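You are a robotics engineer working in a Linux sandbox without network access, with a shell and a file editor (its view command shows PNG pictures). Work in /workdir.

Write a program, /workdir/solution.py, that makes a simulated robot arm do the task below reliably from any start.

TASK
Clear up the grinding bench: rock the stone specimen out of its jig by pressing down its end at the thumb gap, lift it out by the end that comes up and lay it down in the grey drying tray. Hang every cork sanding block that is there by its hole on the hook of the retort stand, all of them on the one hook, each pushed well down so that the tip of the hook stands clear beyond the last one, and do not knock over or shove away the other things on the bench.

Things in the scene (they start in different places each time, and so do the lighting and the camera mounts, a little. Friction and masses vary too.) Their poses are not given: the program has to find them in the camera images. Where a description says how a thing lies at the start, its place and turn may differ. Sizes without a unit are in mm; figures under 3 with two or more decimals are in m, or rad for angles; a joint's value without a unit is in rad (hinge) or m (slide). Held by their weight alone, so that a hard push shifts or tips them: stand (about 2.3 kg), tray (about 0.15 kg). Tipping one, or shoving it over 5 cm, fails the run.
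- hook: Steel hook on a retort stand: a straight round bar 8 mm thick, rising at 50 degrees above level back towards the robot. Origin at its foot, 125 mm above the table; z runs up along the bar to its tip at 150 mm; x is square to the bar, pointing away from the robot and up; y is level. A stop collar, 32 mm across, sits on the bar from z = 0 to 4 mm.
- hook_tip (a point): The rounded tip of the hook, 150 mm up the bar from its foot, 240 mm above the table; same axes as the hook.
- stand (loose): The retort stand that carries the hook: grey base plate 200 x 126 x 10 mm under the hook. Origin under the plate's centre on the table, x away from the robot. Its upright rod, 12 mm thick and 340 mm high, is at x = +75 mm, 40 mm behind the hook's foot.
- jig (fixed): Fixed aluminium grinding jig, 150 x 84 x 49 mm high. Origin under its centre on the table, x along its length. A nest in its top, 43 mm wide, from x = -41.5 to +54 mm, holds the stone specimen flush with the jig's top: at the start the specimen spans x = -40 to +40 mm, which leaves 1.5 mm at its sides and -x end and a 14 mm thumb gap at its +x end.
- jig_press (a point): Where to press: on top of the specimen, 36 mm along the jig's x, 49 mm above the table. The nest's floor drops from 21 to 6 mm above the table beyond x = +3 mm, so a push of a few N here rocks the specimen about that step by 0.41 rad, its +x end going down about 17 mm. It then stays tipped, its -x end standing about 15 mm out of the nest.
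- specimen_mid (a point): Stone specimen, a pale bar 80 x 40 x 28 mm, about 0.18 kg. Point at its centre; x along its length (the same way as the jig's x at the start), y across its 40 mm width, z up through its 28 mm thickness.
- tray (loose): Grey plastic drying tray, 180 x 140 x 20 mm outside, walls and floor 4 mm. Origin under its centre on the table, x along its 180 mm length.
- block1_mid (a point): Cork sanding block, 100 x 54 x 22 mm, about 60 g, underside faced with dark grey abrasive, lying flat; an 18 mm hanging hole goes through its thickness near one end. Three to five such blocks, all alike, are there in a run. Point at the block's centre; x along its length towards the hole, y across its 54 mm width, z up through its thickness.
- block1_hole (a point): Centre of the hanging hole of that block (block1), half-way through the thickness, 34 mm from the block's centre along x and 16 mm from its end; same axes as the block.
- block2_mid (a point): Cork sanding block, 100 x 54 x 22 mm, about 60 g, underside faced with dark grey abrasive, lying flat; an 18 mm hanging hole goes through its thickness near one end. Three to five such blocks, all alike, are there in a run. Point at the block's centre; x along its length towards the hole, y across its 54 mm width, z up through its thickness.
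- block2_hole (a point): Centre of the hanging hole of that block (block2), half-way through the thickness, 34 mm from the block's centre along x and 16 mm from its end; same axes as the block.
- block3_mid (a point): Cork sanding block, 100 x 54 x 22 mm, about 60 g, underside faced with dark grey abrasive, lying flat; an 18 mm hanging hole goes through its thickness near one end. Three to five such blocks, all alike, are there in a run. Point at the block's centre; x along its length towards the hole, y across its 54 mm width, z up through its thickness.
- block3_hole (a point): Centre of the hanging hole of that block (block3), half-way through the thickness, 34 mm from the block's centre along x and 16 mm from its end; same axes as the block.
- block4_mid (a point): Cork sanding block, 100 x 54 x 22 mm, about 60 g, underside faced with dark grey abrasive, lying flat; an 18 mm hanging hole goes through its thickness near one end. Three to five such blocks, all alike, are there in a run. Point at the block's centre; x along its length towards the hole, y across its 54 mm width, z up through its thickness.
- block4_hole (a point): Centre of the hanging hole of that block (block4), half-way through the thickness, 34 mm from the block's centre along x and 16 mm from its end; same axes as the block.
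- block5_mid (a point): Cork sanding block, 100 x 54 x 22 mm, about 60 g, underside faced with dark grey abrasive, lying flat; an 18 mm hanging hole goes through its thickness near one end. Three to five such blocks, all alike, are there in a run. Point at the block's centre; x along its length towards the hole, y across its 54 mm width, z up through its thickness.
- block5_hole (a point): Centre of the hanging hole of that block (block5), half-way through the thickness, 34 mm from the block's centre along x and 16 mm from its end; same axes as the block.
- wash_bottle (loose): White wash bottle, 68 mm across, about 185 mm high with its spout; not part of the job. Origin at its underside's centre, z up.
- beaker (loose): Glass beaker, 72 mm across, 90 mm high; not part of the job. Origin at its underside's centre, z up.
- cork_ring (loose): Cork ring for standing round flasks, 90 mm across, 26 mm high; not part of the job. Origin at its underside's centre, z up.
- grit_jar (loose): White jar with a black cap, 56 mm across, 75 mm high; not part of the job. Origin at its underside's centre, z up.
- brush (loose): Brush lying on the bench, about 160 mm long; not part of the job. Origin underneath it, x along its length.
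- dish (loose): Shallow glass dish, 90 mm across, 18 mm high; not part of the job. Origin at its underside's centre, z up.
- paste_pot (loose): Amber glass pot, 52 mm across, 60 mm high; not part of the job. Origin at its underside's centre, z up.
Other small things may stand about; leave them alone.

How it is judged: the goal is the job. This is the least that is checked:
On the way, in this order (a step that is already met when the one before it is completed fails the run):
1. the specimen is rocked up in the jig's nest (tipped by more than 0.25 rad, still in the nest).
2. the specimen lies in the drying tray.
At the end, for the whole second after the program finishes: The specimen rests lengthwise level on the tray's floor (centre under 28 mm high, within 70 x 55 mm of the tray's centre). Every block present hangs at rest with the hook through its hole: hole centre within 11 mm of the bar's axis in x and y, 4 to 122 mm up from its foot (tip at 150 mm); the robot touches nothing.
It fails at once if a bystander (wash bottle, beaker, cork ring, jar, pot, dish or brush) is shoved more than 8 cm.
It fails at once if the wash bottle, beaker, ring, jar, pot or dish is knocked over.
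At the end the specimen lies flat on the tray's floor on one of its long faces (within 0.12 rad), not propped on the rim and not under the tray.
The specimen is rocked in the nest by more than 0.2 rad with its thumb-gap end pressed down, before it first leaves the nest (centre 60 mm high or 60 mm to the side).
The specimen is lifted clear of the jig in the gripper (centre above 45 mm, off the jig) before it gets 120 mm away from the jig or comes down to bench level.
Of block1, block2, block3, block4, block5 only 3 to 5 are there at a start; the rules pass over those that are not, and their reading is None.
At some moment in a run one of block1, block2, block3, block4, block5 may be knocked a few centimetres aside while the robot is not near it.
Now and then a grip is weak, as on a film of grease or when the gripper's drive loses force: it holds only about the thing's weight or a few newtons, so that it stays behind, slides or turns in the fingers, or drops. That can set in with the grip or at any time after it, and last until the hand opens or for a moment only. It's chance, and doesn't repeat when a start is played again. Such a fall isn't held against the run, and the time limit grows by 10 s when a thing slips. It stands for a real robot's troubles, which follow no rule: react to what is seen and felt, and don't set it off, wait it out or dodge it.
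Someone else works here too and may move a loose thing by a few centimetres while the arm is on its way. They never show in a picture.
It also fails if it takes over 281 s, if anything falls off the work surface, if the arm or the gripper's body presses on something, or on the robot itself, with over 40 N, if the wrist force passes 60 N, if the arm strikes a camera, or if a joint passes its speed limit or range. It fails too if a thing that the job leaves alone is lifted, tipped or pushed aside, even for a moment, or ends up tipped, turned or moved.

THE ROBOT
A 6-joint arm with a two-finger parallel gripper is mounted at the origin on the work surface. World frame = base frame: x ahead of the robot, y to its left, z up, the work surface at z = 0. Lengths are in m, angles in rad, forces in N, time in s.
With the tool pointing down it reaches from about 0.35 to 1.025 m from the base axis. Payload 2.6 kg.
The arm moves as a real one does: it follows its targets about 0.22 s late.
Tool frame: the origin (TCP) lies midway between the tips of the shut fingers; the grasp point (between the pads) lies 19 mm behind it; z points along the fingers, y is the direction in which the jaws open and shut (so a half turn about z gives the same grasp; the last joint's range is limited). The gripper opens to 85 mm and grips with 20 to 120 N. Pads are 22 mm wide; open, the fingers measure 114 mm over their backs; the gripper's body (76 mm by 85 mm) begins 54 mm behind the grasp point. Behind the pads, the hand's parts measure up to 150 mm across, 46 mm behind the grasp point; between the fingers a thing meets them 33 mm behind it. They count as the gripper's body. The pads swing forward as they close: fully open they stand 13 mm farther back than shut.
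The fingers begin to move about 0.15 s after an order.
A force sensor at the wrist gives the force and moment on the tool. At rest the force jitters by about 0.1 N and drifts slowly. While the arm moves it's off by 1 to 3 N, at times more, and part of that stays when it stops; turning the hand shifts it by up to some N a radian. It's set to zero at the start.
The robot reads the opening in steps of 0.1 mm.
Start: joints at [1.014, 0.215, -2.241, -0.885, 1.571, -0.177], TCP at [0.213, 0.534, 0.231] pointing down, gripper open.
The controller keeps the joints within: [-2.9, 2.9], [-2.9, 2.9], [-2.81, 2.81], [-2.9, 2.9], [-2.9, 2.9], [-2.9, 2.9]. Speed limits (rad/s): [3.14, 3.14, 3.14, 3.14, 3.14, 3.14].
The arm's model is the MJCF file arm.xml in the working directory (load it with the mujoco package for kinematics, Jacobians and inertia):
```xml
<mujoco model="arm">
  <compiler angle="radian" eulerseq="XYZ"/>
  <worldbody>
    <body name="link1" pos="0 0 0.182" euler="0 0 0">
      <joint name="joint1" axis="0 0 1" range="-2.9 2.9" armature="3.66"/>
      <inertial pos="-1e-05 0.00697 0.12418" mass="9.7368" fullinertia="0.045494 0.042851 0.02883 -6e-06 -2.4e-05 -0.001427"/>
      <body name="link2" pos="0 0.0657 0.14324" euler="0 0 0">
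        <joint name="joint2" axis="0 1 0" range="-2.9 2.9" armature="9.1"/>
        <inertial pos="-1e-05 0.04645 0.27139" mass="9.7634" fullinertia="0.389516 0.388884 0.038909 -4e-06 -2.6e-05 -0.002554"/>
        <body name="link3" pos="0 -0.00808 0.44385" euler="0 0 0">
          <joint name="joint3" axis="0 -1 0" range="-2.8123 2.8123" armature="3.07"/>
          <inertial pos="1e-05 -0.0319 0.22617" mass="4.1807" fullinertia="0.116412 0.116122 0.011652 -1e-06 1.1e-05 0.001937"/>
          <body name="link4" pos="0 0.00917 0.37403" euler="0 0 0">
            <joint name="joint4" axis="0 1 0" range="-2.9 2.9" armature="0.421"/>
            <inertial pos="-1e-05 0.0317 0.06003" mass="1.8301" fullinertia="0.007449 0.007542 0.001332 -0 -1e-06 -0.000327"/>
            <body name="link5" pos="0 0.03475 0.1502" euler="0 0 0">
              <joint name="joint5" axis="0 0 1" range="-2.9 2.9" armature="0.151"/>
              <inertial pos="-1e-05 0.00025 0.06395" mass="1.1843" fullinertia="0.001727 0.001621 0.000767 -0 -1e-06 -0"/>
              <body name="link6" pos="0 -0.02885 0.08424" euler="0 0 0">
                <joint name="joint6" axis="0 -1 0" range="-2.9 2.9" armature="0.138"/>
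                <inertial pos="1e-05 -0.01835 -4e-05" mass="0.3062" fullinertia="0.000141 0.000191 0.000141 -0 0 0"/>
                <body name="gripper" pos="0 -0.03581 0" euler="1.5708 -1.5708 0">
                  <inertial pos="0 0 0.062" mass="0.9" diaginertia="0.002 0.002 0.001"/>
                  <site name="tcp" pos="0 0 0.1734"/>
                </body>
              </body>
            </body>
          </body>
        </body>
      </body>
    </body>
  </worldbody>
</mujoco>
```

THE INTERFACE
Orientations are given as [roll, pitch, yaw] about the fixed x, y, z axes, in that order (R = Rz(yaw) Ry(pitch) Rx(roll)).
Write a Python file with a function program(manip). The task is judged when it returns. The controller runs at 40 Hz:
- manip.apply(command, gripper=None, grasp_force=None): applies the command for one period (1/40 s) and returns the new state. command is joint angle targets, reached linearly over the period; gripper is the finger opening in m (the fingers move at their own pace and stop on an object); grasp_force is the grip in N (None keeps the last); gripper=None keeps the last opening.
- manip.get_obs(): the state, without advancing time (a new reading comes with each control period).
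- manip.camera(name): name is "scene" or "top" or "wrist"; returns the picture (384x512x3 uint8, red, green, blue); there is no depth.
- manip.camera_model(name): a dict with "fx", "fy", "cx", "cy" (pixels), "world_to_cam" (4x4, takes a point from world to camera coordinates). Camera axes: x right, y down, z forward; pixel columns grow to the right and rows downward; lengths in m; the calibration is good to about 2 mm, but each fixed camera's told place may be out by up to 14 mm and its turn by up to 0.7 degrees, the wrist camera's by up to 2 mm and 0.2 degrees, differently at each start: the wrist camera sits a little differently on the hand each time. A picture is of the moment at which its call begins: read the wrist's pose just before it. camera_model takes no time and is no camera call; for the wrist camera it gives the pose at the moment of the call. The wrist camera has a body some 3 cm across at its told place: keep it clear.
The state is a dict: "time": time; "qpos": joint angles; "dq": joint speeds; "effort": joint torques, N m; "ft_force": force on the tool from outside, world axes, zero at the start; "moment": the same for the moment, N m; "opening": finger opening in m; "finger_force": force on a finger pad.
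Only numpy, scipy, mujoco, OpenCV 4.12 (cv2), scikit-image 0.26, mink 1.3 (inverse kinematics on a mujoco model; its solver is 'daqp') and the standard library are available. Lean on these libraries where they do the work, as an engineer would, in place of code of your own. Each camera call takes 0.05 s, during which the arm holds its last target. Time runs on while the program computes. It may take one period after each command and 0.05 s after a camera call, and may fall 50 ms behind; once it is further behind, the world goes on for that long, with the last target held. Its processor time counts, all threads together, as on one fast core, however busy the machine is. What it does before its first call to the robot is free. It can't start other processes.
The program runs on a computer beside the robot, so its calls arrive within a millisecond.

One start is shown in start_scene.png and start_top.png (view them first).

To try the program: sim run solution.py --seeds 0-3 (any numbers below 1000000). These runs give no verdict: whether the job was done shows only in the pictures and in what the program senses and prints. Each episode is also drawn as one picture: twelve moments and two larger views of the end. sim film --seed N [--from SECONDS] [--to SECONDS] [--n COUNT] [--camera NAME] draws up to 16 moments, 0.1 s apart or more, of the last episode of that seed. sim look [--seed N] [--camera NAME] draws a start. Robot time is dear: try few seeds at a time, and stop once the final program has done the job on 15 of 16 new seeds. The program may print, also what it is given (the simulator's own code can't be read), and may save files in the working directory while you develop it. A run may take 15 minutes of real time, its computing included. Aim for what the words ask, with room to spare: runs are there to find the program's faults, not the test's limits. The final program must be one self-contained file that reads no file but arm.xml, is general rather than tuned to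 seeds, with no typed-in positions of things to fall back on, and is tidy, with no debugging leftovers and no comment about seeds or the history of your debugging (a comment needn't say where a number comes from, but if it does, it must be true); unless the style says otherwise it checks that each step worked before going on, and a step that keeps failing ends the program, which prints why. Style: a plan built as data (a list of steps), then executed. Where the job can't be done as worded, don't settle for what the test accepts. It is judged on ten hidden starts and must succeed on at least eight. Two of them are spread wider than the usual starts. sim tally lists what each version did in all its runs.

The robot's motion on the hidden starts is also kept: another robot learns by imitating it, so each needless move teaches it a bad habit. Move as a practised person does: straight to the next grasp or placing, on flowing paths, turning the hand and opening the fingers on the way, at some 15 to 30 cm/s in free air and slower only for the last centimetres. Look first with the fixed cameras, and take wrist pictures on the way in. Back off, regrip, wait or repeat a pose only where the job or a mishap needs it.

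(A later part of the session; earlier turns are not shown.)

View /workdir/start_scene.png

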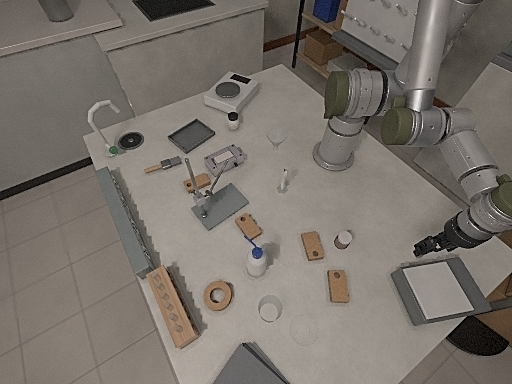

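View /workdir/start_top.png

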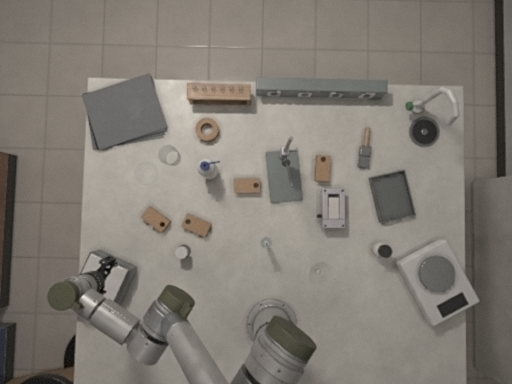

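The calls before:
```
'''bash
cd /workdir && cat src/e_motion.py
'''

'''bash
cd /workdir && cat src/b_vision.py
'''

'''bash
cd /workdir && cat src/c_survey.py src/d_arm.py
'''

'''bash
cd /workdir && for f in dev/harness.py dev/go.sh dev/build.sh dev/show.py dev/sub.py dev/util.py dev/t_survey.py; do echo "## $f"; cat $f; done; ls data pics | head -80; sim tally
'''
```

```text

# ---------------------------------------------------------------- motion

PERIOD = 0.025
SPEED, JOINT_SPEED, ACCELERATION = 0.30, 2.0, 0.7
LEAD = 0.08                                 # targets run this far ahead, against the arm's lag
HOVER = 0.135                               # the TCP crosses the bench no lower than this
ROOM = 0.030                                # clearance kept in free air
SHAPES = sorted(itertools.product((0.10, 0.04, 0.012), (0, 0.04, 0.08, 0.13, 0.20), (0, -0.06, 0.06, -0.12, -0.18),
                                  ((0.0, 0.8), (0.0, 0.55), (0.3, 0.95))),
                key=lambda shape: np.hypot(shape[1], shape[2]))   # handle, rise, swing out, span of the turn


@dataclass
class Track:
    """Tool poses to pass through, with the speed at which to reach each."""
    poses: np.ndarray
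    speeds: np.ndarray

    @classmethod
    def at(cls, pose, speed=SPEED):
        return cls(pose[None], np.array([speed]))

    def then(self, offset, speed):
        """The track carried on in a straight line."""
        count = int(np.ceil(np.linalg.norm(offset) / 0.012))
        more = [shifted(self.poses[-1], np.multiply(offset, (k + 1) / count)) for k in range(count)]
        return Track(np.array([*self.poses, *more]), np.r_[self.speeds, [speed] * count])


def descent(goal, slow, creep=0.012, start=HOVER):
    """Straight down from hovering height to a pose, slowly over the last bit."""
    drop = max(start - goal[2, 3], creep + 0.004)
    return Track.at(shifted(goal, UP * drop)).then(-UP * (drop - creep), 0.18).then(-UP * creep, slow)


@dataclass
class Goal:
    """The last stretch of a move, and the wrist's branch on it."""
    track: Track
    wrist: int
    postures: np.ndarray
    joints: np.ndarray


def goals_for(arm, track, wrists=(1, -1)):
    """Every way in which the arm can follow a track."""
    for wrist in wrists:
        postures = arm.postures(track.poses, wrist)
        for wrap in (0, -np.sign(postures[0, 5]) * 2 * np.pi):
            wrapped = postures + [0, 0, 0, 0, 0, wrap]
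            joints = arm.joints(wrapped, PLANNING_LIMITS) if np.abs(wrapped[:, 5]).max() < np.pi else None
            if joints is not None:
                yield Goal(track, wrist, wrapped, joints)


def effort(start, end):
    """Rough time from one posture to another."""
    return np.linalg.norm(end[:3] - start[:3]) / SPEED + np.linalg.norm(end[3:] - start[3:]) / JOINT_SPEED


def bridge(way_out, way_in, shape, count=40):
    """A curve of postures that leaves along one stretch and arrives along another."""
    handle, rise, swing, (first, last) = shape
    start, end = way_out[-1], way_in[0]
    span = np.linalg.norm(end[:3] - start[:3])

    def lead(tip, behind, length):
        return (tip - behind)[:3] * min(length, 0.35 * span) / max(np.linalg.norm((tip - behind)[:3]), 1e-9)

    s = np.linspace(0, 1, count + 2)[1:-1, None]
    controls = [start[:3], start[:3] + lead(start, way_out[-2:][0], max(handle, 0.06)),
                end[:3] + lead(end, way_in[:2][-1], handle), end[:3]]
    curve = sum(c * (1 - s) ** (3 - k) * s ** k * p for k, (c, p) in enumerate(zip((1, 3, 3, 1), controls)))
    outward = (start + end)[:2] / np.linalg.norm((start + end)[:2])
    curve += np.sin(np.pi * s) ** 2 * np.r_[swing * outward, rise]
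    return np.hstack([curve, start[3:] + smoothstep((s - first) / (last - first)) * (end - start)[3:]])


def choose_shape(arm, way_out, way_in):
    """The most direct bridge that keeps its distance from everything, or None."""
    ends = np.array([way_out[-1], way_in[0]])
    end_gaps = np.array([arm.gap(joints) for joints in arm.joints(ends)])
    limits = np.maximum(PLANNING_LIMITS + 0.02, np.abs(arm.joints(ends)).max(axis=0) + 1e-6)
    for room in (ROOM, ROOM / 3):
        for shape in SHAPES:
            curve = bridge(way_out, way_in, shape)
            joints = arm.joints(curve, limits)
            away = np.linalg.norm(curve[:, None, :3] - ends[:, :3], axis=2)
            if joints is None or np.any(curve[away.min(axis=1) > 0.06, 2] < HOVER):
                continue
            needed = np.minimum(room, (end_gaps - 0.004 + 3 * room * np.maximum(away - 0.03, 0)).min(axis=1))
            if all(arm.gap(joints[k]) >= needed[k] for phase in (2, 0, 1, 3) for k in range(phase, len(curve), 4)):
                return shape
    return None


class Move:
    """A timed path: a way out, a bridge and a goal. The goal can be corrected while it runs."""

    def __init__(self, arm, way_out, out_speeds, goal=None, shape=None):
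        self.arm, self.way_out, self.goal, self.shape = arm, way_out, goal, shape
        postures = self.postures(goal)
        tail = goal.track.speeds if goal else []
        speeds = np.r_[out_speeds, [SPEED] * (len(postures) - len(out_speeds) - len(tail)), tail]
        self.progress = self.timed(postures, speeds)
        self.targets = self.sampled(arm.joints(postures))
        along = np.r_[0, np.cumsum(np.linalg.norm(np.diff(postures[:, :3], axis=0), axis=1))]
        self.remaining = along[-1] - along
        self.left = np.interp(self.progress, np.arange(len(along)), self.remaining)
        self.tick = 0

    def left_at(self, index):
        """The length that is left at one of the goal's poses."""
        return self.remaining[index - len(self.goal.postures)]

    def postures(self, goal):
        if goal is None:
            return self.way_out
        return np.vstack([self.way_out, bridge(self.way_out, goal.postures, self.shape), goal.postures])

    def timed(self, postures, speeds):
        """The fractional path index at each control period, within the speed and acceleration limits."""
        index = np.arange(0, len(postures) - 1 + 1e-6, 1 / 8)
        points, joints = [resample(path, index) for path in (postures[:, :3], self.arm.joints(postures))]
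        travel = np.linalg.norm(np.diff(points, axis=0), axis=1)
        swing = np.abs(np.diff(joints, axis=0)).max(axis=1)
        length = np.maximum(travel, swing * SPEED / JOINT_SPEED) + 1e-9
        limit = length / (np.maximum(travel / np.repeat(speeds[1:], 8), swing / JOINT_SPEED) + 1e-9)
        speed = np.r_[0, np.minimum(limit[:-1], limit[1:]), 0]
        for k in range(len(length)):
            speed[k + 1] = min(speed[k + 1], np.sqrt(speed[k] ** 2 + 2 * ACCELERATION * length[k]))
        for k in reversed(range(len(length))):
            speed[k] = min(speed[k], np.sqrt(speed[k + 1] ** 2 + 2 * ACCELERATION * length[k]))
        times = np.r_[0, np.cumsum(2 * length / (speed[:-1] + speed[1:]))]
        return np.interp(np.arange(-PERIOD, times[-1] + 3 * PERIOD, PERIOD), times, index)

    def sampled(self, joints):
        targets = ndimage.uniform_filter1d(resample(joints, self.progress), 5, axis=0, mode="nearest")
        return targets + LEAD / PERIOD * np.diff(targets, axis=0, append=targets[-1:])

    def correct(self, poses):
        """Blend over to the same move ending in corrected poses; False if the arm cannot."""
        postures = self.arm.postures(poses, self.goal.wrist, self.goal.postures[0, 5])
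        goal = Goal(Track(poses, self.goal.track.speeds), self.goal.wrist, postures, None)
        joints = self.arm.joints(self.postures(goal))
        if joints is None:
            return False
        goal.joints = joints[-len(poses):]
        change = self.sampled(joints) - self.targets
        size = max(np.linalg.norm(postures[-1, :3] - self.goal.postures[-1, :3]) / 0.08, np.abs(change).max() / 0.8)
        ticks = min((0.25 + size) / PERIOD, max(len(change) - self.tick - 1, 1))
        self.targets += change * smoothstep((np.arange(len(change)) - self.tick) / ticks)[:, None]
        self.goal = goal
        return True

    def brake(self):
        """Cut the move short with a smooth stop."""
        self.targets = resample(self.targets, self.tick - 1 + np.cumsum(np.linspace(1, 0, 10)))
        self.left, self.tick = np.zeros(len(self.targets)), 0


def resample(path, index):
    return np.column_stack([np.interp(index, np.arange(len(path)), column) for column in path.T])


class Robot:
    """The arm as it is commanded: moves, fingers, cameras and the sense of touch."""

    def __init__(self, manip, arm):
        self.manip, self.arm = manip, arm
        self.state = manip.get_obs()
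        self.target = np.array(self.state["qpos"])
        self.resting_force = np.array(self.state["ft_force"])
        self.opening, self.held_width = 0.0, None
        self.way_out = []                   # (offset, speed) stretches that lead clear of where the hand is
        camera = inv(self.pose) @ inv(manip.camera_model("wrist")["world_to_cam"])
        arm.place(arm.camera, shifted(camera, arm.tcp))

    @property
    def pose(self):
        return self.arm.pose(self.state["qpos"])

    @property
    def wrist(self):
        return 1 if self.target[4] > 0 else -1

    @property
    def posture(self):
        return self.arm.posture(self.target)

    def step(self, **fingers):
        self.state = self.manip.apply(self.target, **fingers)
        self.resting_force += 0.03 * (self.state["ft_force"] - self.resting_force)

    def wait(self, done, timeout):
        end = self.state["time"] + timeout
        while not done() and self.state["time"] < end:
            self.step()

    def settle(self, tolerance=0.0015):
        self.wait(lambda: distance(self.pose, self.arm.pose(self.target)) < tolerance
                  or np.abs(self.state["dq"]).max() < 0.003, 0.6)

    def halt(self):
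        self.target = np.array(self.state["qpos"])
        self.step()

    def look(self, name):
        self.state = self.manip.get_obs()
        view = View(self.manip.camera_model(name), self.manip.camera(name))
        if name == "wrist":
            for half, centre in finger_boxes(self.state["opening"]):
                view.hide(transform(self.pose, box_corners(half, centre)), 2)
        else:
            self.arm.hide_in(view, self.state["qpos"])
        return view

    def leaving(self, rise):
        """Postures and speeds along the way out; with rise, it leads up clear of the things on the bench."""
        track = Track.at(self.arm.pose(self.target))
        for offset, speed in self.way_out:
            track = track.then(offset, speed)
        height = track.poses[-1, 2, 3]
        if rise and height < 0.08:
            track = track.then((0.085 - height) * UP, 0.25)
        rest = self.posture
        postures = np.vstack([rest, self.arm.postures(track.poses, self.wrist, rest[5])[1:]])
        if len(postures) > 1 and abs(np.sin(rest[4])) < 0.5:
            postures[:, 3:] = rest[3:]
        postures[:, 5] = np.clip(postures[:, 5], -JOINT_LIMITS[5], JOINT_LIMITS[5])
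        while len(postures) > 1 and self.arm.joints(postures) is None:
            postures = postures[:-1]
        return postures, track.speeds[:len(postures)]

    def plan(self, goals, rise=True):
        """A move to the first of the goals to which there is a clear route."""
        way_out, speeds = self.leaving(rise)
        for goal in goals:
            shape = choose_shape(self.arm, way_out, goal.postures)
            if shape:
                return Move(self.arm, way_out, speeds, goal, shape)
        raise Failed("there is no clear route")

    def leave(self):
        """Take the way out and stop."""
        postures, speeds = self.leaving(rise=True)
        if len(postures) > 1:
            self.follow(Move(self.arm, postures, speeds))
        self.settle()

    def follow(self, move, until=0.0, touch=None):
        """Run a move until so much of its length is left.

        touch is (direction, force): the hand halts, and True is returned, if it is pushed so hard that way.
        """
        self.way_out = []
        before = self.resting_force.copy()
        while move.tick < len(move.targets) and (until == 0 or move.left[move.tick] > until):
            self.target = move.targets[move.tick]
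            move.tick += 1
            self.step()
            force = self.state["ft_force"]
            if touch and (force - before) @ touch[0] > touch[1]:
                self.halt()
                return True
            if np.linalg.norm(force - self.resting_force) > 22:
                self.halt()
                self.way_out = [(0.02 * (force - self.resting_force) / np.linalg.norm(force - self.resting_force), 0.1)]
                raise Failed("the hand met something")
            if self.held_width and self.state["opening"] < self.held_width - 0.008:
                self.held_width = None
                self.abandon(move, "it slipped out of the fingers")
        return False

    def abandon(self, move, why):
        """Bring a move to a smooth stop and fail the step."""
        move.brake()
        self.follow(move)
        self.settle()
        raise Failed(why)

    def correct(self, move, poses):
        if not move.correct(poses):
            self.abandon(move, "the corrected move is out of reach")

    def grip(self, width, force):
        """Wait for the closing fingers to stop, and check that they hold a thing of this width."""
        self.wait(lambda: self.state["finger_force"] > 0.5 * force or self.state["opening"] < width - 0.010, 0.8)
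        self.step()
        if not -0.007 < self.state["opening"] - width < 0.003:
            raise Failed(f"the fingers closed to {1000 * self.state['opening']:.0f} mm, not {1000 * width:.0f} mm")
        self.held_width = self.state["opening"]

    def release(self, opening):
        self.held_width, self.opening = None, opening
        self.step(gripper=opening)

    def await_opening(self, opening):
        self.wait(lambda: self.state["opening"] > opening - 0.003, 1.0)
```

```text

# ---------------------------------------------------------------- vision

class View:
    """One picture with its camera model."""

    def __init__(self, model, picture):
        self.picture = picture
        self.focal = np.array([model["fx"], model["fy"]])
        self.centre = np.array([model["cx"], model["cy"]])
        self.from_world = np.array(model["world_to_cam"])
        self.hidden = np.zeros(picture.shape[:2], np.uint8)

    @property
    def eye(self):
        return inv(self.from_world)[:3, 3]

    @cached_property
    def rgb(self):
        return cv2.GaussianBlur(self.picture.astype(np.float32), (0, 0), 0.6) + 8

    @cached_property
    def light(self):
        """Log brightness, scaled so that a plain edge is a step of 1."""
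        return np.log(cv2.cvtColor(self.rgb, cv2.COLOR_RGB2GRAY)) / 0.15

    @cached_property
    def warmth(self):
        """Log of red over blue, relative to the bench: 0 on anything grey, 2 or more on cork."""
        warmth = np.log(self.rgb[..., 0] / self.rgb[..., 2]) / 0.1
        return warmth - np.percentile(warmth[::6, ::6], 40)

    @cached_property
    def cork(self):
        return np.clip(self.warmth - 0.8, 0, 1)

    def project(self, points):
        local = transform(self.from_world, points)
        return self.focal * local[..., :2] / np.maximum(local[..., 2:], 1e-3) + self.centre

    def pixel_size(self, points):
        return transform(self.from_world, points)[..., 2] / self.focal[0]

    def on_plane(self, pixel, height):
        ray = self.from_world[:3, :3].T @ np.append((pixel - self.centre) / self.focal, 1)
        return self.eye + ray * (height - self.eye[2]) / ray[2]

    def sees(self, pixels):
        return sample(self.hidden, pixels[None], outside=1)[0] == 0

    def hide(self, points, margin):
        """Leave the convex hull of the points, widened by a margin in pixels, out of all fits."""
        hull = cv2.convexHull(np.clip(self.project(points), -2000, 2000).astype(np.int32))
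        cv2.fillConvexPoly(self.hidden, hull, 1)
        cv2.polylines(self.hidden, [hull], True, 1, 2 * margin)

    def rectified(self, image, area, height, cell):
        """The image laid on a level plane: rows run along x and columns along y."""
        x, y = np.meshgrid(np.arange(*area[0], cell), np.arange(*area[1], cell), indexing="ij")
        return sample(image, self.project(np.dstack([x, y, np.full_like(x, height)])))


def sample(image, pixels, outside=None):
    border = cv2.BORDER_REPLICATE if outside is None else cv2.BORDER_CONSTANT
    return cv2.remap(image, np.asarray(pixels, np.float32), None, cv2.INTER_LINEAR,
                     borderMode=border, borderValue=outside or 0)


# An outline is an array of edge points: position, direction, sideways offset, kind.
# The kind tells how the left of the edge (a ring's inside) compares with its right.
HIGHER, LOWER, DIFFERENT, DARK_LINE = 1, -1, 0, 2


def edge(start, end, kind, count, offset=0.0):
    start, end = np.array(start, float), np.array(end, float)
    points = start + np.outer((np.arange(count) + 0.5) / count, end - start)
    direction = (end - start) / np.linalg.norm(end - start)
    return np.hstack([points, np.tile([*direction, offset, kind], (count, 1))])


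def rectangle(size, z, kind, spacing):
    corners = [(sx * size[0] / 2, sy * size[1] / 2, z) for sx, sy in ((1, -1), (1, 1), (-1, 1), (-1, -1))]
    return np.vstack([edge(a, b, kind, round(np.linalg.norm(np.subtract(a, b)) / spacing))
                      for a, b in zip(corners, np.roll(corners, -1, axis=0))])


def ring(x, y, z, radius, kind, count):
    return np.array([[x + radius * np.cos(a), y + radius * np.sin(a), z, -np.sin(a), np.cos(a), 0, 0, kind]
                     for a in np.linspace(0, 2 * np.pi, count, endpoint=False)])


def bar(start, end, radius, count):
    return np.vstack([edge(start, end, DIFFERENT, count, side * radius) for side in (1, -1)])


def silhouette(size, pose, view):
    """Outline of a box about its centre, taking in the side faces that the camera sees."""
    outline = rectangle(size, size[2] / 2, HIGHER, 0.004)
    outward = np.cross(outline[:, 3:6], UP)
    facing = np.sum((transform(inv(pose), view.eye) - outline[:, :3]) * outward, axis=1) > 0
    outline[facing, 2] = -size[2] / 2 + 0.002
    return outline


def bolts(count):
    return np.vstack([ring(sx * JIG_BOLT[0], sy * JIG_BOLT[1], JIG[2], BOLT_RADIUS, LOWER, count)
                      for sx in (1, -1) for sy in (1, -1)])


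def jig_from_afar():
    z, x, y = JIG[2], SPECIMEN[0] / 2, NEST_WIDTH / 2
    return np.vstack([bolts(6), edge((x, -y, z), (x, y, z), HIGHER, 8),
                      edge((NEST_X[1], -y, z), (NEST_X[1], y, z), LOWER, 8),
                      edge((NEST_X[0], -y, z), (NEST_X[0], y, z), DARK_LINE, 4),
                      edge((-x, y, z), (x, y, z), DARK_LINE, 8), edge((-x, -y, z), (x, -y, z), DARK_LINE, 8)])


JIG_FAR = jig_from_afar()
JIG_RIM = rectangle(JIG, JIG[2], DIFFERENT, 0.012)
JIG_NEAR = np.vstack([bolts(16), rectangle(SPECIMEN, JIG[2], HIGHER, 0.005)])
TRAY_RIM = rectangle(TRAY, TRAY[2], LOWER, 0.008)
PLATE_RIM = rectangle(PLATE, PLATE[2], LOWER, 0.008)
HOOK_BAR = bar(*transform(HOOK, [(0, 0, 0.02), (0, 0, HOOK_LENGTH)]), HOOK_RADIUS, 26)
HOOK_TIP = np.array([[*transform(HOOK, (0, 0, HOOK_LENGTH - HOOK_RADIUS)), *HOOK[:3, :3] @ (np.cos(a), np.sin(a), 0),
                      HOOK_RADIUS, DIFFERENT] for a in np.radians(np.arange(0, 360, 20))])
STAND = np.vstack([PLATE_RIM, HOOK_BAR, bar((ROD_X, 0, 0.15), (ROD_X, 0, ROD_HEIGHT), ROD_RADIUS, 14)])
STAND_NEAR = np.vstack([STAND, HOOK_TIP])
HOLE_RIM = ring(HOLE_X, 0, BLOCK[2] / 2, HOLE_RADIUS, LOWER, 20)
FLAT = {"x": 0.008, "y": 0.008, "yaw": 0.08}


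def edge_pixels(view, outline, pose):
    """Where an outline's points fall in the picture, and the unit vectors to their right."""
    points = transform(pose, outline[:, :3])
    pixels = view.project(points)
    along = view.project(points + 1e-3 * outline[:, 3:6] @ pose[:3, :3].T) - pixels
    right = np.c_[-along[:, 1], along[:, 0]] / np.linalg.norm(along, axis=1, keepdims=True)
    return pixels + right * (outline[:, 6] / view.pixel_size(points))[:, None], right


def fit(view, image, outline, pose, reach):
    """Move a pose within reach (per own axis) until the outline lies on the image's edges.

    Returns the pose and the outline's mean edge response, from -1 to 1 (0 if it is out of sight).
    """
    axes, span = list(reach), np.array(list(reach.values()))
    ticks = np.linspace(-1, 1, 9 if len(axes) <= 3 else 5)
    grid = np.array(list(itertools.product(ticks, repeat=len(axes))))
    while True:
        pixels, right = edge_pixels(view, outline, pose)
        seen = view.sees(pixels)
        if seen.sum() < 12:
            return pose, 0.0
        moved = np.array([edge_pixels(view, outline[seen], pose @ frame(**{axis: s / 10}))[0]
                          for axis, s in zip(axes, span)])
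        pixels, right, kind = pixels[seen], right[seen], outline[seen, 7]
        slopes = 10 * (moved - pixels)
        step = (ticks[1] - ticks[0]) * np.linalg.norm(slopes, axis=2).mean(axis=1).max()
        blurred = cv2.GaussianBlur(image, (0, 0), step / 3) if step > 1.5 else image
        tried = (pixels + np.tensordot(grid, slopes, 1)).astype(np.float32)
        gap = (right * max(1.1, 0.6 * step)).astype(np.float32)
        lhs, rhs = sample(blurred, tried - gap), sample(blurred, tried + gap)
        response = np.where(kind == DIFFERENT, np.abs(lhs - rhs), (lhs - rhs) * kind.astype(np.float32))
        if np.any(kind == DARK_LINE):
            response = np.where(kind == DARK_LINE, np.minimum(lhs, rhs) - sample(blurred, tried), response)
        scores = (response / (1 + np.abs(response))).mean(axis=1)
        pose = pose @ frame(**dict(zip(axes, grid[np.argmax(scores)] * span)))
        if step < 0.3:
            return pose, float(scores.max())
        span = span * (0.3 if len(axes) <= 3 else 0.5)


def polish(view, outline, pose, spread):
    """Sub-pixel refinement of a pose on the nearest colour edges; spread is how far off each axis may be."""
    axes, span = list(spread), np.array(list(spread.values()))
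    start, change = pose, np.zeros(len(axes))
    for reach in (3.5, 2.0):
        pixels, right = edge_pixels(view, outline, pose)
        moved = np.array([edge_pixels(view, outline, pose @ frame(**{axis: s / 10}))[0] for axis, s in zip(axes, span)])
        slopes = 10 * np.sum((moved - pixels) * right, axis=2).T
        offsets = np.arange(-reach - 0.75, reach + 0.8, 0.25)
        colours = sample(view.rgb, pixels[:, None] + right[:, None] * offsets[:, None])
        steps = colours[:, 6:] - colours[:, :-6]
        contrast = np.hypot(steps.mean(axis=2), 2 * (steps[..., 0] - steps[..., 2]))
        found = offsets[3:-3][np.argmax(contrast, axis=1)] + slopes @ change
        weights = np.tanh(contrast.max(axis=1) / 20) * view.sees(pixels) / 0.6
        change = optimize.least_squares(lambda x: np.r_[weights * (slopes @ x - found), x], change, loss="soft_l1",
                                        jac=lambda x: np.vstack([weights[:, None] * slopes, np.eye(len(x))]), xtol=1e-3).x
        pose = start @ frame(**dict(zip(axes, change * span)))
    return pose


def peaks(score, count, spacing):
    """The best local maxima of a score map, as index pairs."""
    spots = np.argwhere(score == cv2.dilate(score, np.ones((spacing, spacing), np.uint8)))
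    return spots[np.argsort(-score[tuple(spots.T)])[:count]]


def search(view, image, outline, yaws, count, area=BENCH, cell=0.004):
    """Look for a level outline anywhere in an area; returns (pose, score) pairs, best first."""
    flat = view.rectified(image, area, outline[0, 2], cell)
    flat = np.tanh((flat - cv2.GaussianBlur(flat, (0, 0), 3)) / 0.6)
    half = int(np.linalg.norm(outline[:, :2], axis=1).max() / cell) + 3
    line = outline[:, 7] == DARK_LINE
    right = np.cross(outline[:, 3:6], UP) * cell
    spots = np.vstack([outline[:, :3] - right, outline[:, :3] + right, outline[:, :3]])
    weights = np.r_[np.where(line, 0.5, outline[:, 7]), np.where(line, 0.5, -outline[:, 7]), -1.0 * line]
    maps = []
    for yaw in yaws:
        kernel = np.zeros((2 * half + 1, 2 * half + 1), np.float32)
        cells = np.round(transform(frame(yaw=yaw), spots)[:, :2] / cell).astype(int) + half
        np.add.at(kernel, tuple(cells.T), weights)
        maps.append(cv2.filter2D(flat, -1, kernel, borderType=cv2.BORDER_CONSTANT))
    maps = np.array(maps)
    found = [fit(view, image, outline, frame(area[0][0] + i * cell, area[1][0] + j * cell,
                                             yaw=yaws[np.argmax(maps[:, i, j])]), FLAT)
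             for i, j in peaks(maps.max(axis=0), count, 15)]
    return sorted(found, key=lambda item: -item[1])


def around(pose, radius):
    return [(c - radius, c + radius) for c in pose[:2, 3]]


def find_boxes(view, mask, size, area, floor=0.0, cell=0.004):
    """Centre poses of the boxes of one size whose top faces show in a 0..1 mask."""
    flat = view.rectified(mask, area, floor + size[2], cell)
    if not np.any(flat > 0.5):
        return []
    half = int((np.hypot(*size[:2]) / 2 + 0.014) / cell)
    u, v = np.mgrid[-half:half + 1, -half:half + 1] * cell
    yaws, maps = np.radians(np.arange(0, 180, 10)), []
    for yaw in yaws:
        beyond = np.maximum(np.abs(u * np.cos(yaw) + v * np.sin(yaw)) - size[0] / 2,
                            np.abs(v * np.cos(yaw) - u * np.sin(yaw)) - size[1] / 2)
        inside, border = beyond < 0, (beyond > 0.003) & (beyond < 0.012)
        maps.append(cv2.filter2D(flat, -1, inside / inside.sum() - border / border.sum()))
    maps = np.array(maps)
    best = maps.max(axis=0)
    return [frame(area[0][0] + i * cell, area[1][0] + j * cell, floor + size[2] / 2,
                  yaw=yaws[np.argmax(maps[:, i, j])])
            for i, j in peaks(best, 8, int(0.08 / cell) | 1) if best[i, j] > 0.6]


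@dataclass(eq=False)
class Block:
    pose: np.ndarray                        # z is up whichever face is up
    overturned: bool = False

    def fit(self, view, pose, reach):
        if self.overturned:
            return fit(view, view.light, rectangle(BLOCK, BLOCK[2] / 2, LOWER, 0.004), pose, reach)
        return fit(view, view.warmth, silhouette(BLOCK, pose, view), pose, reach)

    def polish(self, view, pose, spread):
        outline = rectangle(BLOCK, BLOCK[2] / 2, LOWER, 0.004) if self.overturned else silhouette(BLOCK, pose, view)
        return polish(view, np.vstack([outline, HOLE_RIM, HOLE_RIM]), pose, spread)


def find_blocks(view, area=BENCH, overturned=False, floor=0.0):
    """The blocks that lie flat at a height, cork side up or abrasive side up."""
    mask = view.cork
    if overturned:
        bench = cv2.dilate(cv2.blur(view.light, (9, 9)), np.ones((int(0.1 / view.pixel_size(np.mean(area, axis=1).tolist() + [0])),) * 2))
        mask = np.clip((bench - view.light - 3) / 1.5, 0, 1) * (1 - view.cork) * (1 - view.hidden)
    rim = HOLE_RIM * [1, 1, 1, 1, 1, 1, 1, not overturned]
    blocks = []
    for pose in find_boxes(view, mask, BLOCK, area, floor):
        block = Block(pose, overturned)
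        pose, score = block.fit(view, pose, {**FLAT, "yaw": 0.15})
        ends = [pose, pose @ frame(yaw=np.pi)]
        holes = [fit(view, view.light, rim, end, {"x": 0.002, "y": 0.002})[1] for end in ends]
        if score > 0.35 and max(holes) > 0.25 and max(holes) - min(holes) > 0.1:
            block.pose = ends[np.argmax(holes)]
            blocks.append(block)
    return blocks
```

```text

def find_tray(top):
    tray, score = search(top, top.light, TRAY_RIM, np.radians(np.arange(0, 180, 6)), 3)[0]
    if score < 0.4:
        raise Failed("the tray is not in the top picture")
    return tray


def find_stand(top, scene, taken):
    """The stand's pose by the top camera, and how far off the scene camera puts it."""
    ranked = []
    for pose, _ in search(top, top.light, PLATE_RIM, np.radians(np.arange(-60, 61, 6)), 6):
        if all(distance(pose, other) > 0.1 for other in taken):
            pose, score = fit(top, top.light, STAND, pose, FLAT)
            seen, second = fit(scene, scene.light, STAND, pose, {"x": 0.04, "y": 0.04, "yaw": 0.05})
            ranked.append((score + second, pose, seen[:3, 3] - pose[:3, 3]))
    score, pose, offset = max(ranked, key=lambda item: item[0], default=(0, None, None))
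    if score < 0.7:
        raise Failed("the stand is not in the fixed cameras' pictures")
    return pose, offset


def find_jig(top, taken):
    """The jig is told by its dark marks or, when it glares, by its bright top."""
    yaws = np.radians(np.arange(0, 360, 8))
    bright = rectangle(JIG, JIG[2], HIGHER, 0.006)
    spots = search(top, top.light, JIG_FAR, yaws, 4) + search(top, top.light, bright, yaws[:23], 2)
    outline = np.vstack([JIG_FAR, JIG_RIM])
    ranked = [fit(top, top.light, outline, pose @ frame(yaw=yaw), {**FLAT, "x": 0.014})
              for pose, _ in spots for yaw in (0, np.pi)
              if all(distance(pose, other) > 0.1 for other in taken)
              and top.sees(top.project(pose[None, :3, 3]))[0]]
    jig, score = max(ranked, key=lambda item: item[1], default=(None, 0))
    if score < 0.28:
        raise Failed("the jig is not in the top picture")
    return jig


def ring_map(view, radius, height, area, cell):
    """For each spot of the area, how well a level circle there lies on edges of any sign."""
    flat = view.rectified(view.light, area, height, cell)
    gx, gy = cv2.Sobel(flat, -1, 0, 1) / 4, cv2.Sobel(flat, -1, 1, 0) / 4
    strength = gx * gx + gy * gy + 0.3 ** 2
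    half = int(radius / cell) + 2
    u, v = np.mgrid[-half:half + 1, -half:half + 1]
    band = np.maximum(1 - np.abs(np.hypot(u, v) - radius / cell), 0)
    angle = 2 * np.arctan2(v, u)
    return (cv2.filter2D((gx * gx - gy * gy) / strength, -1, band * np.cos(angle))
            + cv2.filter2D(2 * gx * gy / strength, -1, band * np.sin(angle))) / band.sum()


def find_round_things(top, scene, scene_offset, shapes, count, barred, cell=0.004):
    """Poses of upright round things, by their rims and feet in both fixed cameras.

    barred(points) tells which spots of the bench are known to hold something else.
    """
    x, y = np.meshgrid(np.arange(*BENCH[0], cell), np.arange(*BENCH[1], cell), indexing="ij")
    scene_area = [(low + d, high + d + cell) for (low, high), d in zip(BENCH, scene_offset)]
    score = np.zeros_like(x)
    for radius, height in shapes:
        above, aside = [sum(ring_map(view, radius, z, area, cell)[:x.shape[0], :x.shape[1]] for z in (0.002, height))
                        for view, area in ((top, BENCH), (scene, scene_area))]
        score = np.maximum(score, above + cv2.dilate(aside, np.ones((5, 5), np.uint8)))
    score[barred(np.dstack([x, y, np.zeros_like(x)]))] = 0
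    return [frame(x[i, j], y[i, j]) for i, j in peaks(score, count, 25) if score[i, j] > 1.3]


def find_brush(top, barred):
    """The brush, as a wooden handle with a dark head at one end; a list of at most one pose."""
    handle, head = rectangle((0.085, 0.018), 0.012, HIGHER, 0.004), rectangle((0.078, 0.040), 0.012, LOWER, 0.005)
    found = []
    for pose, score in search(top, top.warmth, handle, np.radians(np.arange(0, 180, 10)), 10):
        if not barred(pose[:3, 3]) and top.rectified(top.cork, around(pose, 0.04), 0.012, 0.004).mean() < 0.25:
            for end in (pose, pose @ frame(yaw=np.pi)):
                end, darkness = fit(top, top.light, head, end @ frame(0.08), {"x": 0.02, "y": 0.003, "yaw": 0.1})
                found.append((score * darkness, end @ frame(-0.041)))
    return [pose for score, pose in sorted(found, key=lambda item: -item[0])[:1] if score > 0.06]


def find_bottle(top):
    """The wash bottle, by its blue cap; a list of at most one pose."""
    cap = cv2.blur(top.rectified(np.clip(-top.warmth, 0, 5), BENCH, BOTTLE_CAP, 0.004), (7, 7))
    return [frame(*(np.array(BENCH)[:, 0] + 0.004 * spot)) for spot in peaks(cap, 1, 9) if cap.max() > 2]


def is_clear(view, pose):
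    """Whether the thing at a pose is of clear glass: nothing on it is much darker than the bench."""
    patch = view.rectified(view.light, around(pose, 0.06), 0.04, 0.004)
    return np.median(patch) - np.percentile(patch[7:-7, 7:-7], 5) < 3


def covers(things, margin):
    """A test of which points lie within a margin of the footprints of (pose, size) pairs."""
    return lambda points: np.any([np.all(np.abs(transform(inv(pose), points)[..., :2]) < size[:2] / 2 + margin, axis=-1)
                                  for pose, size in things], axis=0)


def find_bystanders(top, scene, scene_offset, known):
    """Poses of the things to keep clear of, by kind."""
    bottle, brush = find_bottle(top), find_brush(top, covers(known, 0.015))
    known = known + [(pose, np.full(2, 0.05)) for pose in bottle] + [(pose, BRUSH) for pose in brush]
    rings = find_round_things(top, scene, scene_offset, FLAT_SHAPES, 3, covers(known, 0.04))
    corky = [(pose, np.full(2, 0.04)) for pose in rings
             if top.rectified(top.cork, around(pose, 0.04), BLOCK[2], 0.004).mean() > 0.25]
    pots = find_round_things(top, scene, scene_offset, POT_SHAPES, 5, covers(known + corky, 0.025))
    clear = [is_clear(scene, shifted(pose, scene_offset)) for pose in pots]
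    return {"bottle": bottle, "brush": brush, "ring": rings,
            "beaker": [pose for pose, glass in zip(pots, clear) if glass],
            "jar": [pose for pose, glass in zip(pots, clear) if not glass]}


# ---------------------------------------------------------------- the arm and its room

ARM, HAND, WRIST = 1, 2, 4                  # collision groups
LINK_SHAPES = [                             # body, from, to, radius, group, groups that it must avoid
    ("world", (0, 0, 0), (0, 0, 0.25), 0.064, 0, ARM | HAND),
    ("link1", (0, -0.100, 0.143), (0, 0.066, 0.143), 0.073, 0, ARM | HAND),
    ("link2", (0, 0, 0), (0, 0.110, 0), 0.068, 0, ARM | HAND),
    ("link2", (0, 0.060, 0), (0, 0.060, 0.444), 0.042, 0, ARM | HAND),
    ("link2", (0, 0, 0.444), (0, 0.150, 0.444), 0.065, 0, HAND),
    ("link3", (0, -0.100, 0), (0, 0, 0), 0.070, ARM, HAND),
    ("link3", (0, -0.045, 0), (0, -0.045, 0.374), 0.040, ARM, HAND | WRIST),
    ("link3", (0, -0.120, 0.374), (0, 0.010, 0.374), 0.062, ARM, HAND),
    ("link4", (0, 0, 0), (0, 0.082, 0), 0.058, ARM, 0),
    ("link4", (0, 0.035, 0), (0, 0.035, 0.150), 0.052, ARM, 0),
    ("link5", (0, 0, 0), (0, 0, 0.084), 0.050, ARM, 0),
    ("link5", (0, 0.065, 0.084), (0, -0.065, 0.084), 0.050, ARM | WRIST, 0),
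    ("gripper", (0, 0, 0), (0, 0, 0.060), 0.043, HAND, 0),
]
BOX, CYLINDER, SPHERE = mujoco.mjtGeom.mjGEOM_BOX, mujoco.mjtGeom.mjGEOM_CYLINDER, mujoco.mjtGeom.mjGEOM_SPHERE


def standing(kind, length, width, height, x=0.0, z=0.0):
    return kind, (length / 2, width / 2, height / 2) if kind == BOX else (length / 2, height / 2, 0), frame(x, 0, z + height / 2)


OBSTACLES = {                               # how many at most, and the parts: type, half sizes, place
    "stand": (1, [standing(BOX, *PLATE), standing(CYLINDER, 0.020, 0.020, ROD_HEIGHT, ROD_X),
                  standing(BOX, 0.070, 0.070, 0.050, 0.062, 0.090),
                  (CYLINDER, (HOOK_RADIUS, HOOK_LENGTH / 2, 0), HOOK @ frame(z=HOOK_LENGTH / 2))]),
    "hung": (5, [(BOX, (0.052, 0.032, 0.011), frame())]),
    "jig": (1, [standing(BOX, *JIG), (BOX, (0.006, 0.009, 0.006), frame(-0.030, 0.050, 0.035))]),
    "tray": (1, [standing(BOX, *TRAY)]),
    "block": (6, [(BOX, BLOCK / 2, frame())]),
    "bottle": (1, [standing(CYLINDER, 0.076, 0.076, 0.150), standing(CYLINDER, 0.150, 0.150, 0.045, z=0.145)]),
    "beaker": (5, [standing(CYLINDER, 0.076, 0.076, 0.090)]),
    "jar": (5, [standing(CYLINDER, 0.060, 0.060, 0.075)]),
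    "ring": (3, [standing(CYLINDER, 0.090, 0.090, 0.026)]),
    "brush": (1, [standing(BOX, *BRUSH)]),
    "camera": (1, [(SPHERE, (0.100, 0, 0), frame())]),
}
CLUTTER = 0.125                             # the arm's links stay above anything small and unlisted
SIGHT = 0.040                               # clearances are measured up to this
JOINT_LIMITS = np.array([2.88, 2.88, 2.79, 2.88, 2.88, 2.885])
PLANNING_LIMITS = JOINT_LIMITS - [0.1, 0.1, 0.05, 0.2, 0.1, 0.035]       # leaves room for corrections


def setback(opening):
    """How far the fingertips stand behind the TCP at an opening."""
    return 0.057 * (0.995 - np.sqrt(1 - (opening / 0.114 - 0.1) ** 2))


def finger_boxes(opening):
    """(half sizes, centre) in the tool frame of each side's fingertip, finger, linkage and knuckle, and the palm."""
    y, z = opening / 2, -setback(opening)
    boxes = [((0.019, 0.030, 0.020), (0, 0, -0.072))]
    for side in (1, -1):
        boxes += [((0.011, 0.004, 0.005), (0, side * (y + 0.004), z - 0.005)),
                  ((0.011, 0.007, 0.017), (0, side * (y + 0.007), z - 0.027)),
                  ((0.019, 0.020, 0.030), (0, side * (y + 0.0125), z - 0.074)),
                  ((0.019, 0.010, 0.020), (0, side * 0.053, -0.098))]
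    return boxes


def box_corners(half, centre=(0, 0, 0)):
    return np.array(list(itertools.product((-1, 1), repeat=3))) * half + centre


class Arm:
    """Kinematics, and a MuJoCo collision model of the arm among the things on the bench.

    Routes are drawn in postures: the TCP's position, the pitch of link 4, and joints 5 and 6.
    A straight line between two postures turns the wrist over without meeting a singularity.
    """

    def __init__(self):
        spec = mujoco.MjSpec.from_file("arm.xml")

        def add(body, group, avoids, **shape):
            return spec.body(body).add_geom(contype=group, conaffinity=avoids, margin=SIGHT, **shape)

        links = [add(body, group, avoids, type=CYLINDER, fromto=[*start, *end], size=[radius, 0, 0])
                 for body, start, end, radius, group, avoids in LINK_SHAPES]
        self.tcp = spec.site("tcp").pos.copy()
        body = add("gripper", HAND, 0, type=BOX, size=[0.038, 0.0425, 0.020], pos=self.tcp - [0, 0, 0.093])
        fingers = [add("gripper", HAND, 0, type=BOX, size=half) for half, _ in finger_boxes(0)]
        camera = add("gripper", HAND, 0, type=SPHERE, size=[0.020, 0, 0])
        load = add("gripper", HAND, 0, type=BOX, size=BLOCK / 2)
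        add("world", 0, ARM, type=mujoco.mjtGeom.mjGEOM_PLANE, size=[2, 2, 1], pos=[0, 0, CLUTTER - 0.012])
        things = {name: [[add("world", 0, ARM | HAND, type=kind, size=size) for kind, size, _ in parts]
                         for _ in range(count)] for name, (count, parts) in OBSTACLES.items()}
        self.model = spec.compile()
        self.model.opt.disableflags |= mujoco.mjtDisableBit.mjDSBL_MIDPHASE
        self.model.geom_sameframe[:] = 0
        self.data = mujoco.MjData(self.model)
        self.fingers, self.camera, self.load = [g.id for g in fingers], camera.id, load.id
        self.visible = [g.id for g in [*links, body, *fingers]]
        self.things = {name: [[g.id for g in parts] for parts in slots] for name, slots in things.items()}

        _, link1, link2, link3, link4, link5, link6, gripper = self.model.body_pos
        self.shoulder, self.upper_arm, self.forearm = link1[2] + link2[2], link3[2], link4[2]
        self.wrist_link, self.tool = link5[2] + link6[2], self.tcp[2] - link6[1] - gripper[1]
        self.sideways = link2[1] + link3[1] + link4[1] + link5[1]

    def pose(self, joints):
        self.data.qpos[:] = joints
        mujoco.mj_kinematics(self.model, self.data)
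        pose = np.eye(4)
        pose[:3, :3], pose[:3, 3] = self.data.site_xmat[0].reshape(3, 3), self.data.site_xpos[0]
        return pose

    def posture(self, joints):
        return np.r_[self.pose(joints)[:3, 3], joints[1] - joints[2] + joints[3], joints[4:]]

    def postures(self, poses, wrist, roll=0.0):
        """Postures for tool poses; wrist is the sign of joint 5, and joint 6 starts nearest to roll."""
        poses = np.asarray(poses)
        position, axis = poses[:, :3, 3], poses[:, :3, 2]
        centre = position - self.tool * axis
        heading = np.arctan2(centre[:, 1], centre[:, 0]) - np.arcsin(
            np.minimum(self.sideways / np.hypot(centre[:, 0], centre[:, 1]), 1))
        ahead = np.c_[np.cos(heading), np.sin(heading), np.zeros_like(heading)]
        pitch = np.arctan2(-wrist * axis[:, 2], wrist * np.sum(axis * ahead, axis=1))
        pitch = (pitch + np.pi / 2) % (2 * np.pi) - np.pi / 2
        link = ahead * np.sin(pitch)[:, None] + UP * np.cos(pitch)[:, None]
        fifth = wrist * np.arccos(-np.sum(axis * np.cross(UP, ahead), axis=1))
        sixth = np.arctan2(-np.sum(link * poses[:, :3, 1], axis=1), np.sum(link * poses[:, :3, 0], axis=1))
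        return np.c_[position, pitch, fifth, np.unwrap(np.r_[roll, sixth])[1:]]

    def joints(self, postures, limits=JOINT_LIMITS):
        """Joint angles for postures, elbow up; None if any is out of reach."""
        x, y, z, pitch, fifth, sixth = postures.T
        aside = self.sideways - self.tool * np.cos(fifth)
        with np.errstate(invalid="ignore"):
            ahead = np.sqrt(x * x + y * y - aside * aside)
            out = ahead - self.tool * np.sin(fifth) * np.cos(pitch) - self.wrist_link * np.sin(pitch)
            up = z + self.tool * np.sin(fifth) * np.sin(pitch) - self.wrist_link * np.cos(pitch) - self.shoulder
            bend = np.arccos((out * out + up * up - self.upper_arm ** 2 - self.forearm ** 2)
                             / (2 * self.upper_arm * self.forearm))
        lean = np.arctan2(out, up) - np.arctan2(self.forearm * np.sin(bend), self.upper_arm + self.forearm * np.cos(bend))
        joints = np.c_[np.arctan2(y, x) - np.arctan2(aside, ahead), lean, -bend, pitch - lean - bend, fifth, sixth]
        return joints if np.all(np.abs(joints) <= limits) and np.all(bend > 0.3) else None

    def place(self, geom, pose):
        self.model.geom_pos[geom] = pose[:3, 3]
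        mujoco.mju_mat2Quat(self.model.geom_quat[geom], pose[:3, :3].flatten())

    def arrange(self, things, opening, load=None):
        """Set out the obstacles (poses by kind), the fingers, and the pose in hand of what is carried."""
        for name, slots in self.things.items():
            for geoms, pose in itertools.zip_longest(slots, things.get(name, [])[:len(slots)]):
                self.model.geom_conaffinity[geoms] = 0 if pose is None else ARM | HAND
                if pose is not None:
                    for geom, (_, _, place) in zip(geoms, OBSTACLES[name][1]):
                        self.place(geom, pose @ place)
        self.model.geom_pos[self.fingers] = [self.tcp + centre for _, centre in finger_boxes(opening)]
        self.model.geom_contype[self.load] = 0 if load is None else HAND
        if load is not None:
            self.place(self.load, shifted(load, self.tcp))

    def gap(self, joints):
        """Least distance from the robot and its load to anything."""
        self.data.qpos[:] = joints
        mujoco.mj_kinematics(self.model, self.data)
        mujoco.mj_collision(self.model, self.data)
        if not self.data.ncon:
            return SIGHT
        gaps = self.data.contact.dist.copy()
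        for k in np.flatnonzero(gaps < 0):  # the box collider's overlaps are not reliable with a wide margin
            gaps[k] = mujoco.mj_geomDistance(self.model, self.data, *self.data.contact.geom[k], SIGHT, None)
        return min(gaps.min(), SIGHT)

    def hide_in(self, view, joints):
        self.pose(joints)
        for geom in self.visible:
            corners = box_corners(self.model.geom_aabb[geom, 3:])
            view.hide(corners @ self.data.geom_xmat[geom].reshape(3, 3).T + self.data.geom_xpos[geom], 2)
```

```text
## dev/harness.py


# ---- development harness
import pickle, time, traceback, os
_program = program
class Rec:
    def __init__(s, m): s.m=m; s.log=[]; s.pics=[]
    def apply(s, q, **k):
        o=s.m.apply(q, **k); s.log.append((np.array(q),k,o)); return o
    def get_obs(s): return s.m.get_obs()
    def camera_model(s,n): s.cm=s.m.camera_model(n); s.o=s.m.get_obs(); return s.cm
    def camera(s,n):
        im=s.m.camera(n); s.pics.append(dict(name=n,model=s.cm,im=im,obs=s.o,fits=[])); return im
_fit=fit
def fit(view,image,outline,pose,reach):
    r=_fit(view,image,outline,pose,reach)
    for p in REC.pics[-3:]:
        if p['im'] is view.picture: p['fits'].append((outline,pose,r[0],r[1],reach)); p['hidden']=view.hidden
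    return r
def program(manip):
    global REC
    REC=Rec(manip); np.set_printoptions(suppress=True)
    try: _program(REC)
    except Exception: traceback.print_exc(limit=-3,file=__import__('sys').stdout)
    pickle.dump((REC.log,REC.pics),open(f'data/run_{time.time_ns()}.pkl','wb'))
## dev/go.sh
# usage: go.sh seed...
sh dev/build.sh
for s in "$@"; do sim run dev/run.py --seeds $s; for f in data/run_1?????????*.pkl; do [ -f $f ] && mv $f data/run_$s.pkl; done; done
## dev/build.sh
cat src/a_head.py src/b_vision.py src/c_survey.py src/d_arm.py src/e_motion.py src/f_job.py > solution.py
cat solution.py dev/harness.py > dev/run.py
## dev/show.py
import sys,pickle;sys.path.insert(0,'dev');sys.path.insert(0,'.')
from util import grid,save
from solution import *
np.set_printoptions(precision=4,suppress=True,linewidth=170)
log,pics=pickle.load(open(f'data/run_{sys.argv[1]}.pkl','rb'))
t0,t1=float(sys.argv[3]),float(sys.argv[4])
if sys.argv[2]=='log':
    arm=Arm();n=int(sys.argv[5]) if len(sys.argv)>5 else 2
    for q,k,o in [l for l in log if t0<=l[2]['time']<=t1][::n]:
        print(f"{o['time']:.2f}",(arm.pose(q)[:3,3]*1e3).round(1),(arm.pose(o['qpos'])[:3,3]*1e3).round(1),o['ft_force'].round(1),o['moment'].round(2),f"{o['opening']*1e3:.1f} {o['finger_force']:.1f}",k or '')
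else:
    ims=[];k=1.3
    for p in pics:
        if t0<=p['obs']['time']<=t1 and (len(sys.argv)<6 or p['name'] in sys.argv[5]):
            v=View(p['model'],p['im']);im=cv2.resize(p['im'],None,fx=k,fy=k,interpolation=cv2.INTER_CUBIC)
            if sys.argv[2]=='fit':
              if 'hidden' in p: cv2.drawContours(im,[(c*k).astype('i4') for c in cv2.findContours(p['hidden'],cv2.RETR_LIST,cv2.CHAIN_APPROX_SIMPLE)[0]],-1,(90,90,255),1)
              for o,a,b,s,r in p['fits']:
                for u in edge_pixels(v,o,b)[0]: cv2.circle(im,tuple(((u+.5)*k*8-4).astype(int).tolist()),8,(0,255,0) if s>.3 else (255,0,0),-1,cv2.LINE_AA,3)
            cv2.putText(im,f"{p['obs']['time']:.2f} "+' '.join(f'{f[3]:.2f}' for f in p['fits'][-8:]),(4,16),0,.55,(255,255,0),1)
            ims.append(im)
    save('/tmp/a.png',grid(ims[:12],3))
## dev/sub.py
def sub(f,*pairs):
    f='/workdir/'+f;s=open(f).read()
    for a,b in zip(pairs[::2],pairs[1::2]):
        assert s.count(a)==1,(f,s.count(a),a); s=s.replace(a,b)
    open(f,'w').write(s)
def between(f,a,b,new):
    f='/workdir/'+f;s=open(f).read();i=s.index(a);j=s.index(b,i) if b else len(s)
    open(f,'w').write(s[:i]+new+s[j:])
## dev/util.py
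import pickle,cv2,numpy as np
np.set_printoptions(precision=4,suppress=True,linewidth=160)
def load(i): return pickle.load(open(f'/workdir/data/start_{i}.pkl','rb'))
def proj(m,P):
    P=np.atleast_2d(P);T=np.array(m['world_to_cam']);c=P@T[:3,:3].T+T[:3,3]
    return np.c_[m['fx']*c[:,0]/c[:,2]+m['cx'],m['fy']*c[:,1]/c[:,2]+m['cy']]
def back(m,uv,z):
    T=np.linalg.inv(m['world_to_cam']);d=T[:3,:3]@[(uv[0]-m['cx'])/m['fx'],(uv[1]-m['cy'])/m['fy'],1]
    return T[:3,3]+d*(z-T[2,3])/d[2]
def grid(ims,n):
    ims=list(ims)
    while len(ims)%n: ims.append(np.zeros_like(ims[0]))
    return np.vstack([np.hstack(ims[i:i+n]) for i in range(0,len(ims),n)])
def save(p,im): cv2.imwrite(p,np.ascontiguousarray(im[...,::-1]) if im.ndim==3 else im)
## dev/t_survey.py
import sys,time;sys.path.insert(0,'dev')
from util import load,grid,save,pickle
exec(open('src/a_head.py').read()+open('src/b_vision.py').read()+open('src/c_survey.py').read())
def draw(im,v,o,p,c,k=2):
    for u in edge_pixels(v,o,p)[0]: cv2.circle(im,tuple(((u+.5)*k).astype(int)),1,c,-1)
ims=[]
for i in range(24):
    d=load(i);v=View(*d['top']);w=View(*d['scene']);t=[time.process_time()]
    v.hide(np.array([[.27,.65,.2],[.27,.5,.2],[-.1,.7,.2],[-.1,0,.3],[.1,0,.3]]),3)
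    B=find_blocks(v);T=find_tray(v);S,off=find_stand(v,w,[T]);J=find_jig(v,[T,S]);t.append(time.process_time())
    O=find_bystanders(v,w,off,[(T,TRAY),(S,PLATE),(J,JIG)]+[(b,BLOCK) for b in B]);R=O['pot'];DEBUG={k:len(x) for k,x in O.items()};t.append(time.process_time())
    print(i,len(B),round(fit(v,v.light,np.vstack([JIG_FAR,JIG_RIM]),J,FLAT)[1],2),round(fit(v,v.light,np.vstack([JIG_FAR,JIG_RIM]),J@frame(yaw=np.pi),{**FLAT,'x':.014})[1],2),off.round(3),DEBUG,np.diff(t).round(2))
    im=cv2.resize(d['top'][1],None,fx=2,fy=2)
    draw(im,v,JIG_FAR,J,(255,0,0))
    for p,c in zip(R,[(0,255,0)]*3+[(255,0,255)]*3): draw(im,v,ring(0,0,.07,.034,0,18),p,c)
    for p in O['ring']: draw(im,v,ring(0,0,.02,.045,0,24),p,(255,255,0))
    for p in O['brush']: draw(im,v,rectangle((.16,.045),.02,0,.01),p,(0,255,255))
    ims.append(im[180:560,220:880])
save('/tmp/a.png',grid(ims[:12],3));save('/tmp/b.png',grid(ims[12:],3))
data:
peek.pkl
poses.pkl
run_1.pkl
run_2.pkl
start_0.pkl
start_1.pkl
start_10.pkl
start_11.pkl
start_12.pkl
start_13.pkl
start_14.pkl
start_15.pkl
start_16.pkl
start_17.pkl
start_18.pkl
start_19.pkl
start_2.pkl
start_20.pkl
start_21.pkl
start_22.pkl
start_23.pkl
start_3.pkl
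start_4.pkl
start_5.pkl
start_6.pkl
start_7.pkl
start_8.pkl
start_9.pkl

pics:
film_25_3.png
film_26_3.png
film_27_1.png
film_28_1.png
film_29_1.png
film_30_2.png
film_31_1.png
film_32_2.png
look_1.png
look_2.png
look_3.png
version 1, dev/grab.py: 1 runs, on seeds 0; peak wrist force 0 N, highest fall 0 mm, largest shift of a thing to be left alone 0 mm
version 2, dev/grab.py: 23 runs, on seeds 1-23; peak wrist force 0 N, highest fall 0 mm, largest shift of a thing to be left alone 0 mm
version 3, dev/pose.py: 1 runs, on seeds 3; peak wrist force 1 N, highest fall 0 mm, largest shift of a thing to be left alone 0 mm
version 4, dev/peek.py: 1 runs, on seeds 3; peak wrist force 2 N, highest fall 0 mm, largest shift of a thing to be left alone 0 mm
version 5, dev/run.py: 1 runs, on seeds 1; peak wrist force 13 N, highest fall 1 mm, largest shift of a thing to be left alone 0 mm
version 6, dev/run.py: 1 runs, on seeds 1; peak wrist force 13 N, highest fall 9 mm, largest shift of a thing to be left alone 0 mm
version 7, dev/run.py: 2 runs, on seeds 1-2; peak wrist force 14 N, highest fall 11 mm, largest shift of a thing to be left alone 0 mm
version 8, dev/run.py: 2 runs, on seeds 1-2; peak wrist force 14 N, highest fall 30 mm, largest shift of a thing to be left alone 0 mm
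The program as it stands hasn't run.
```

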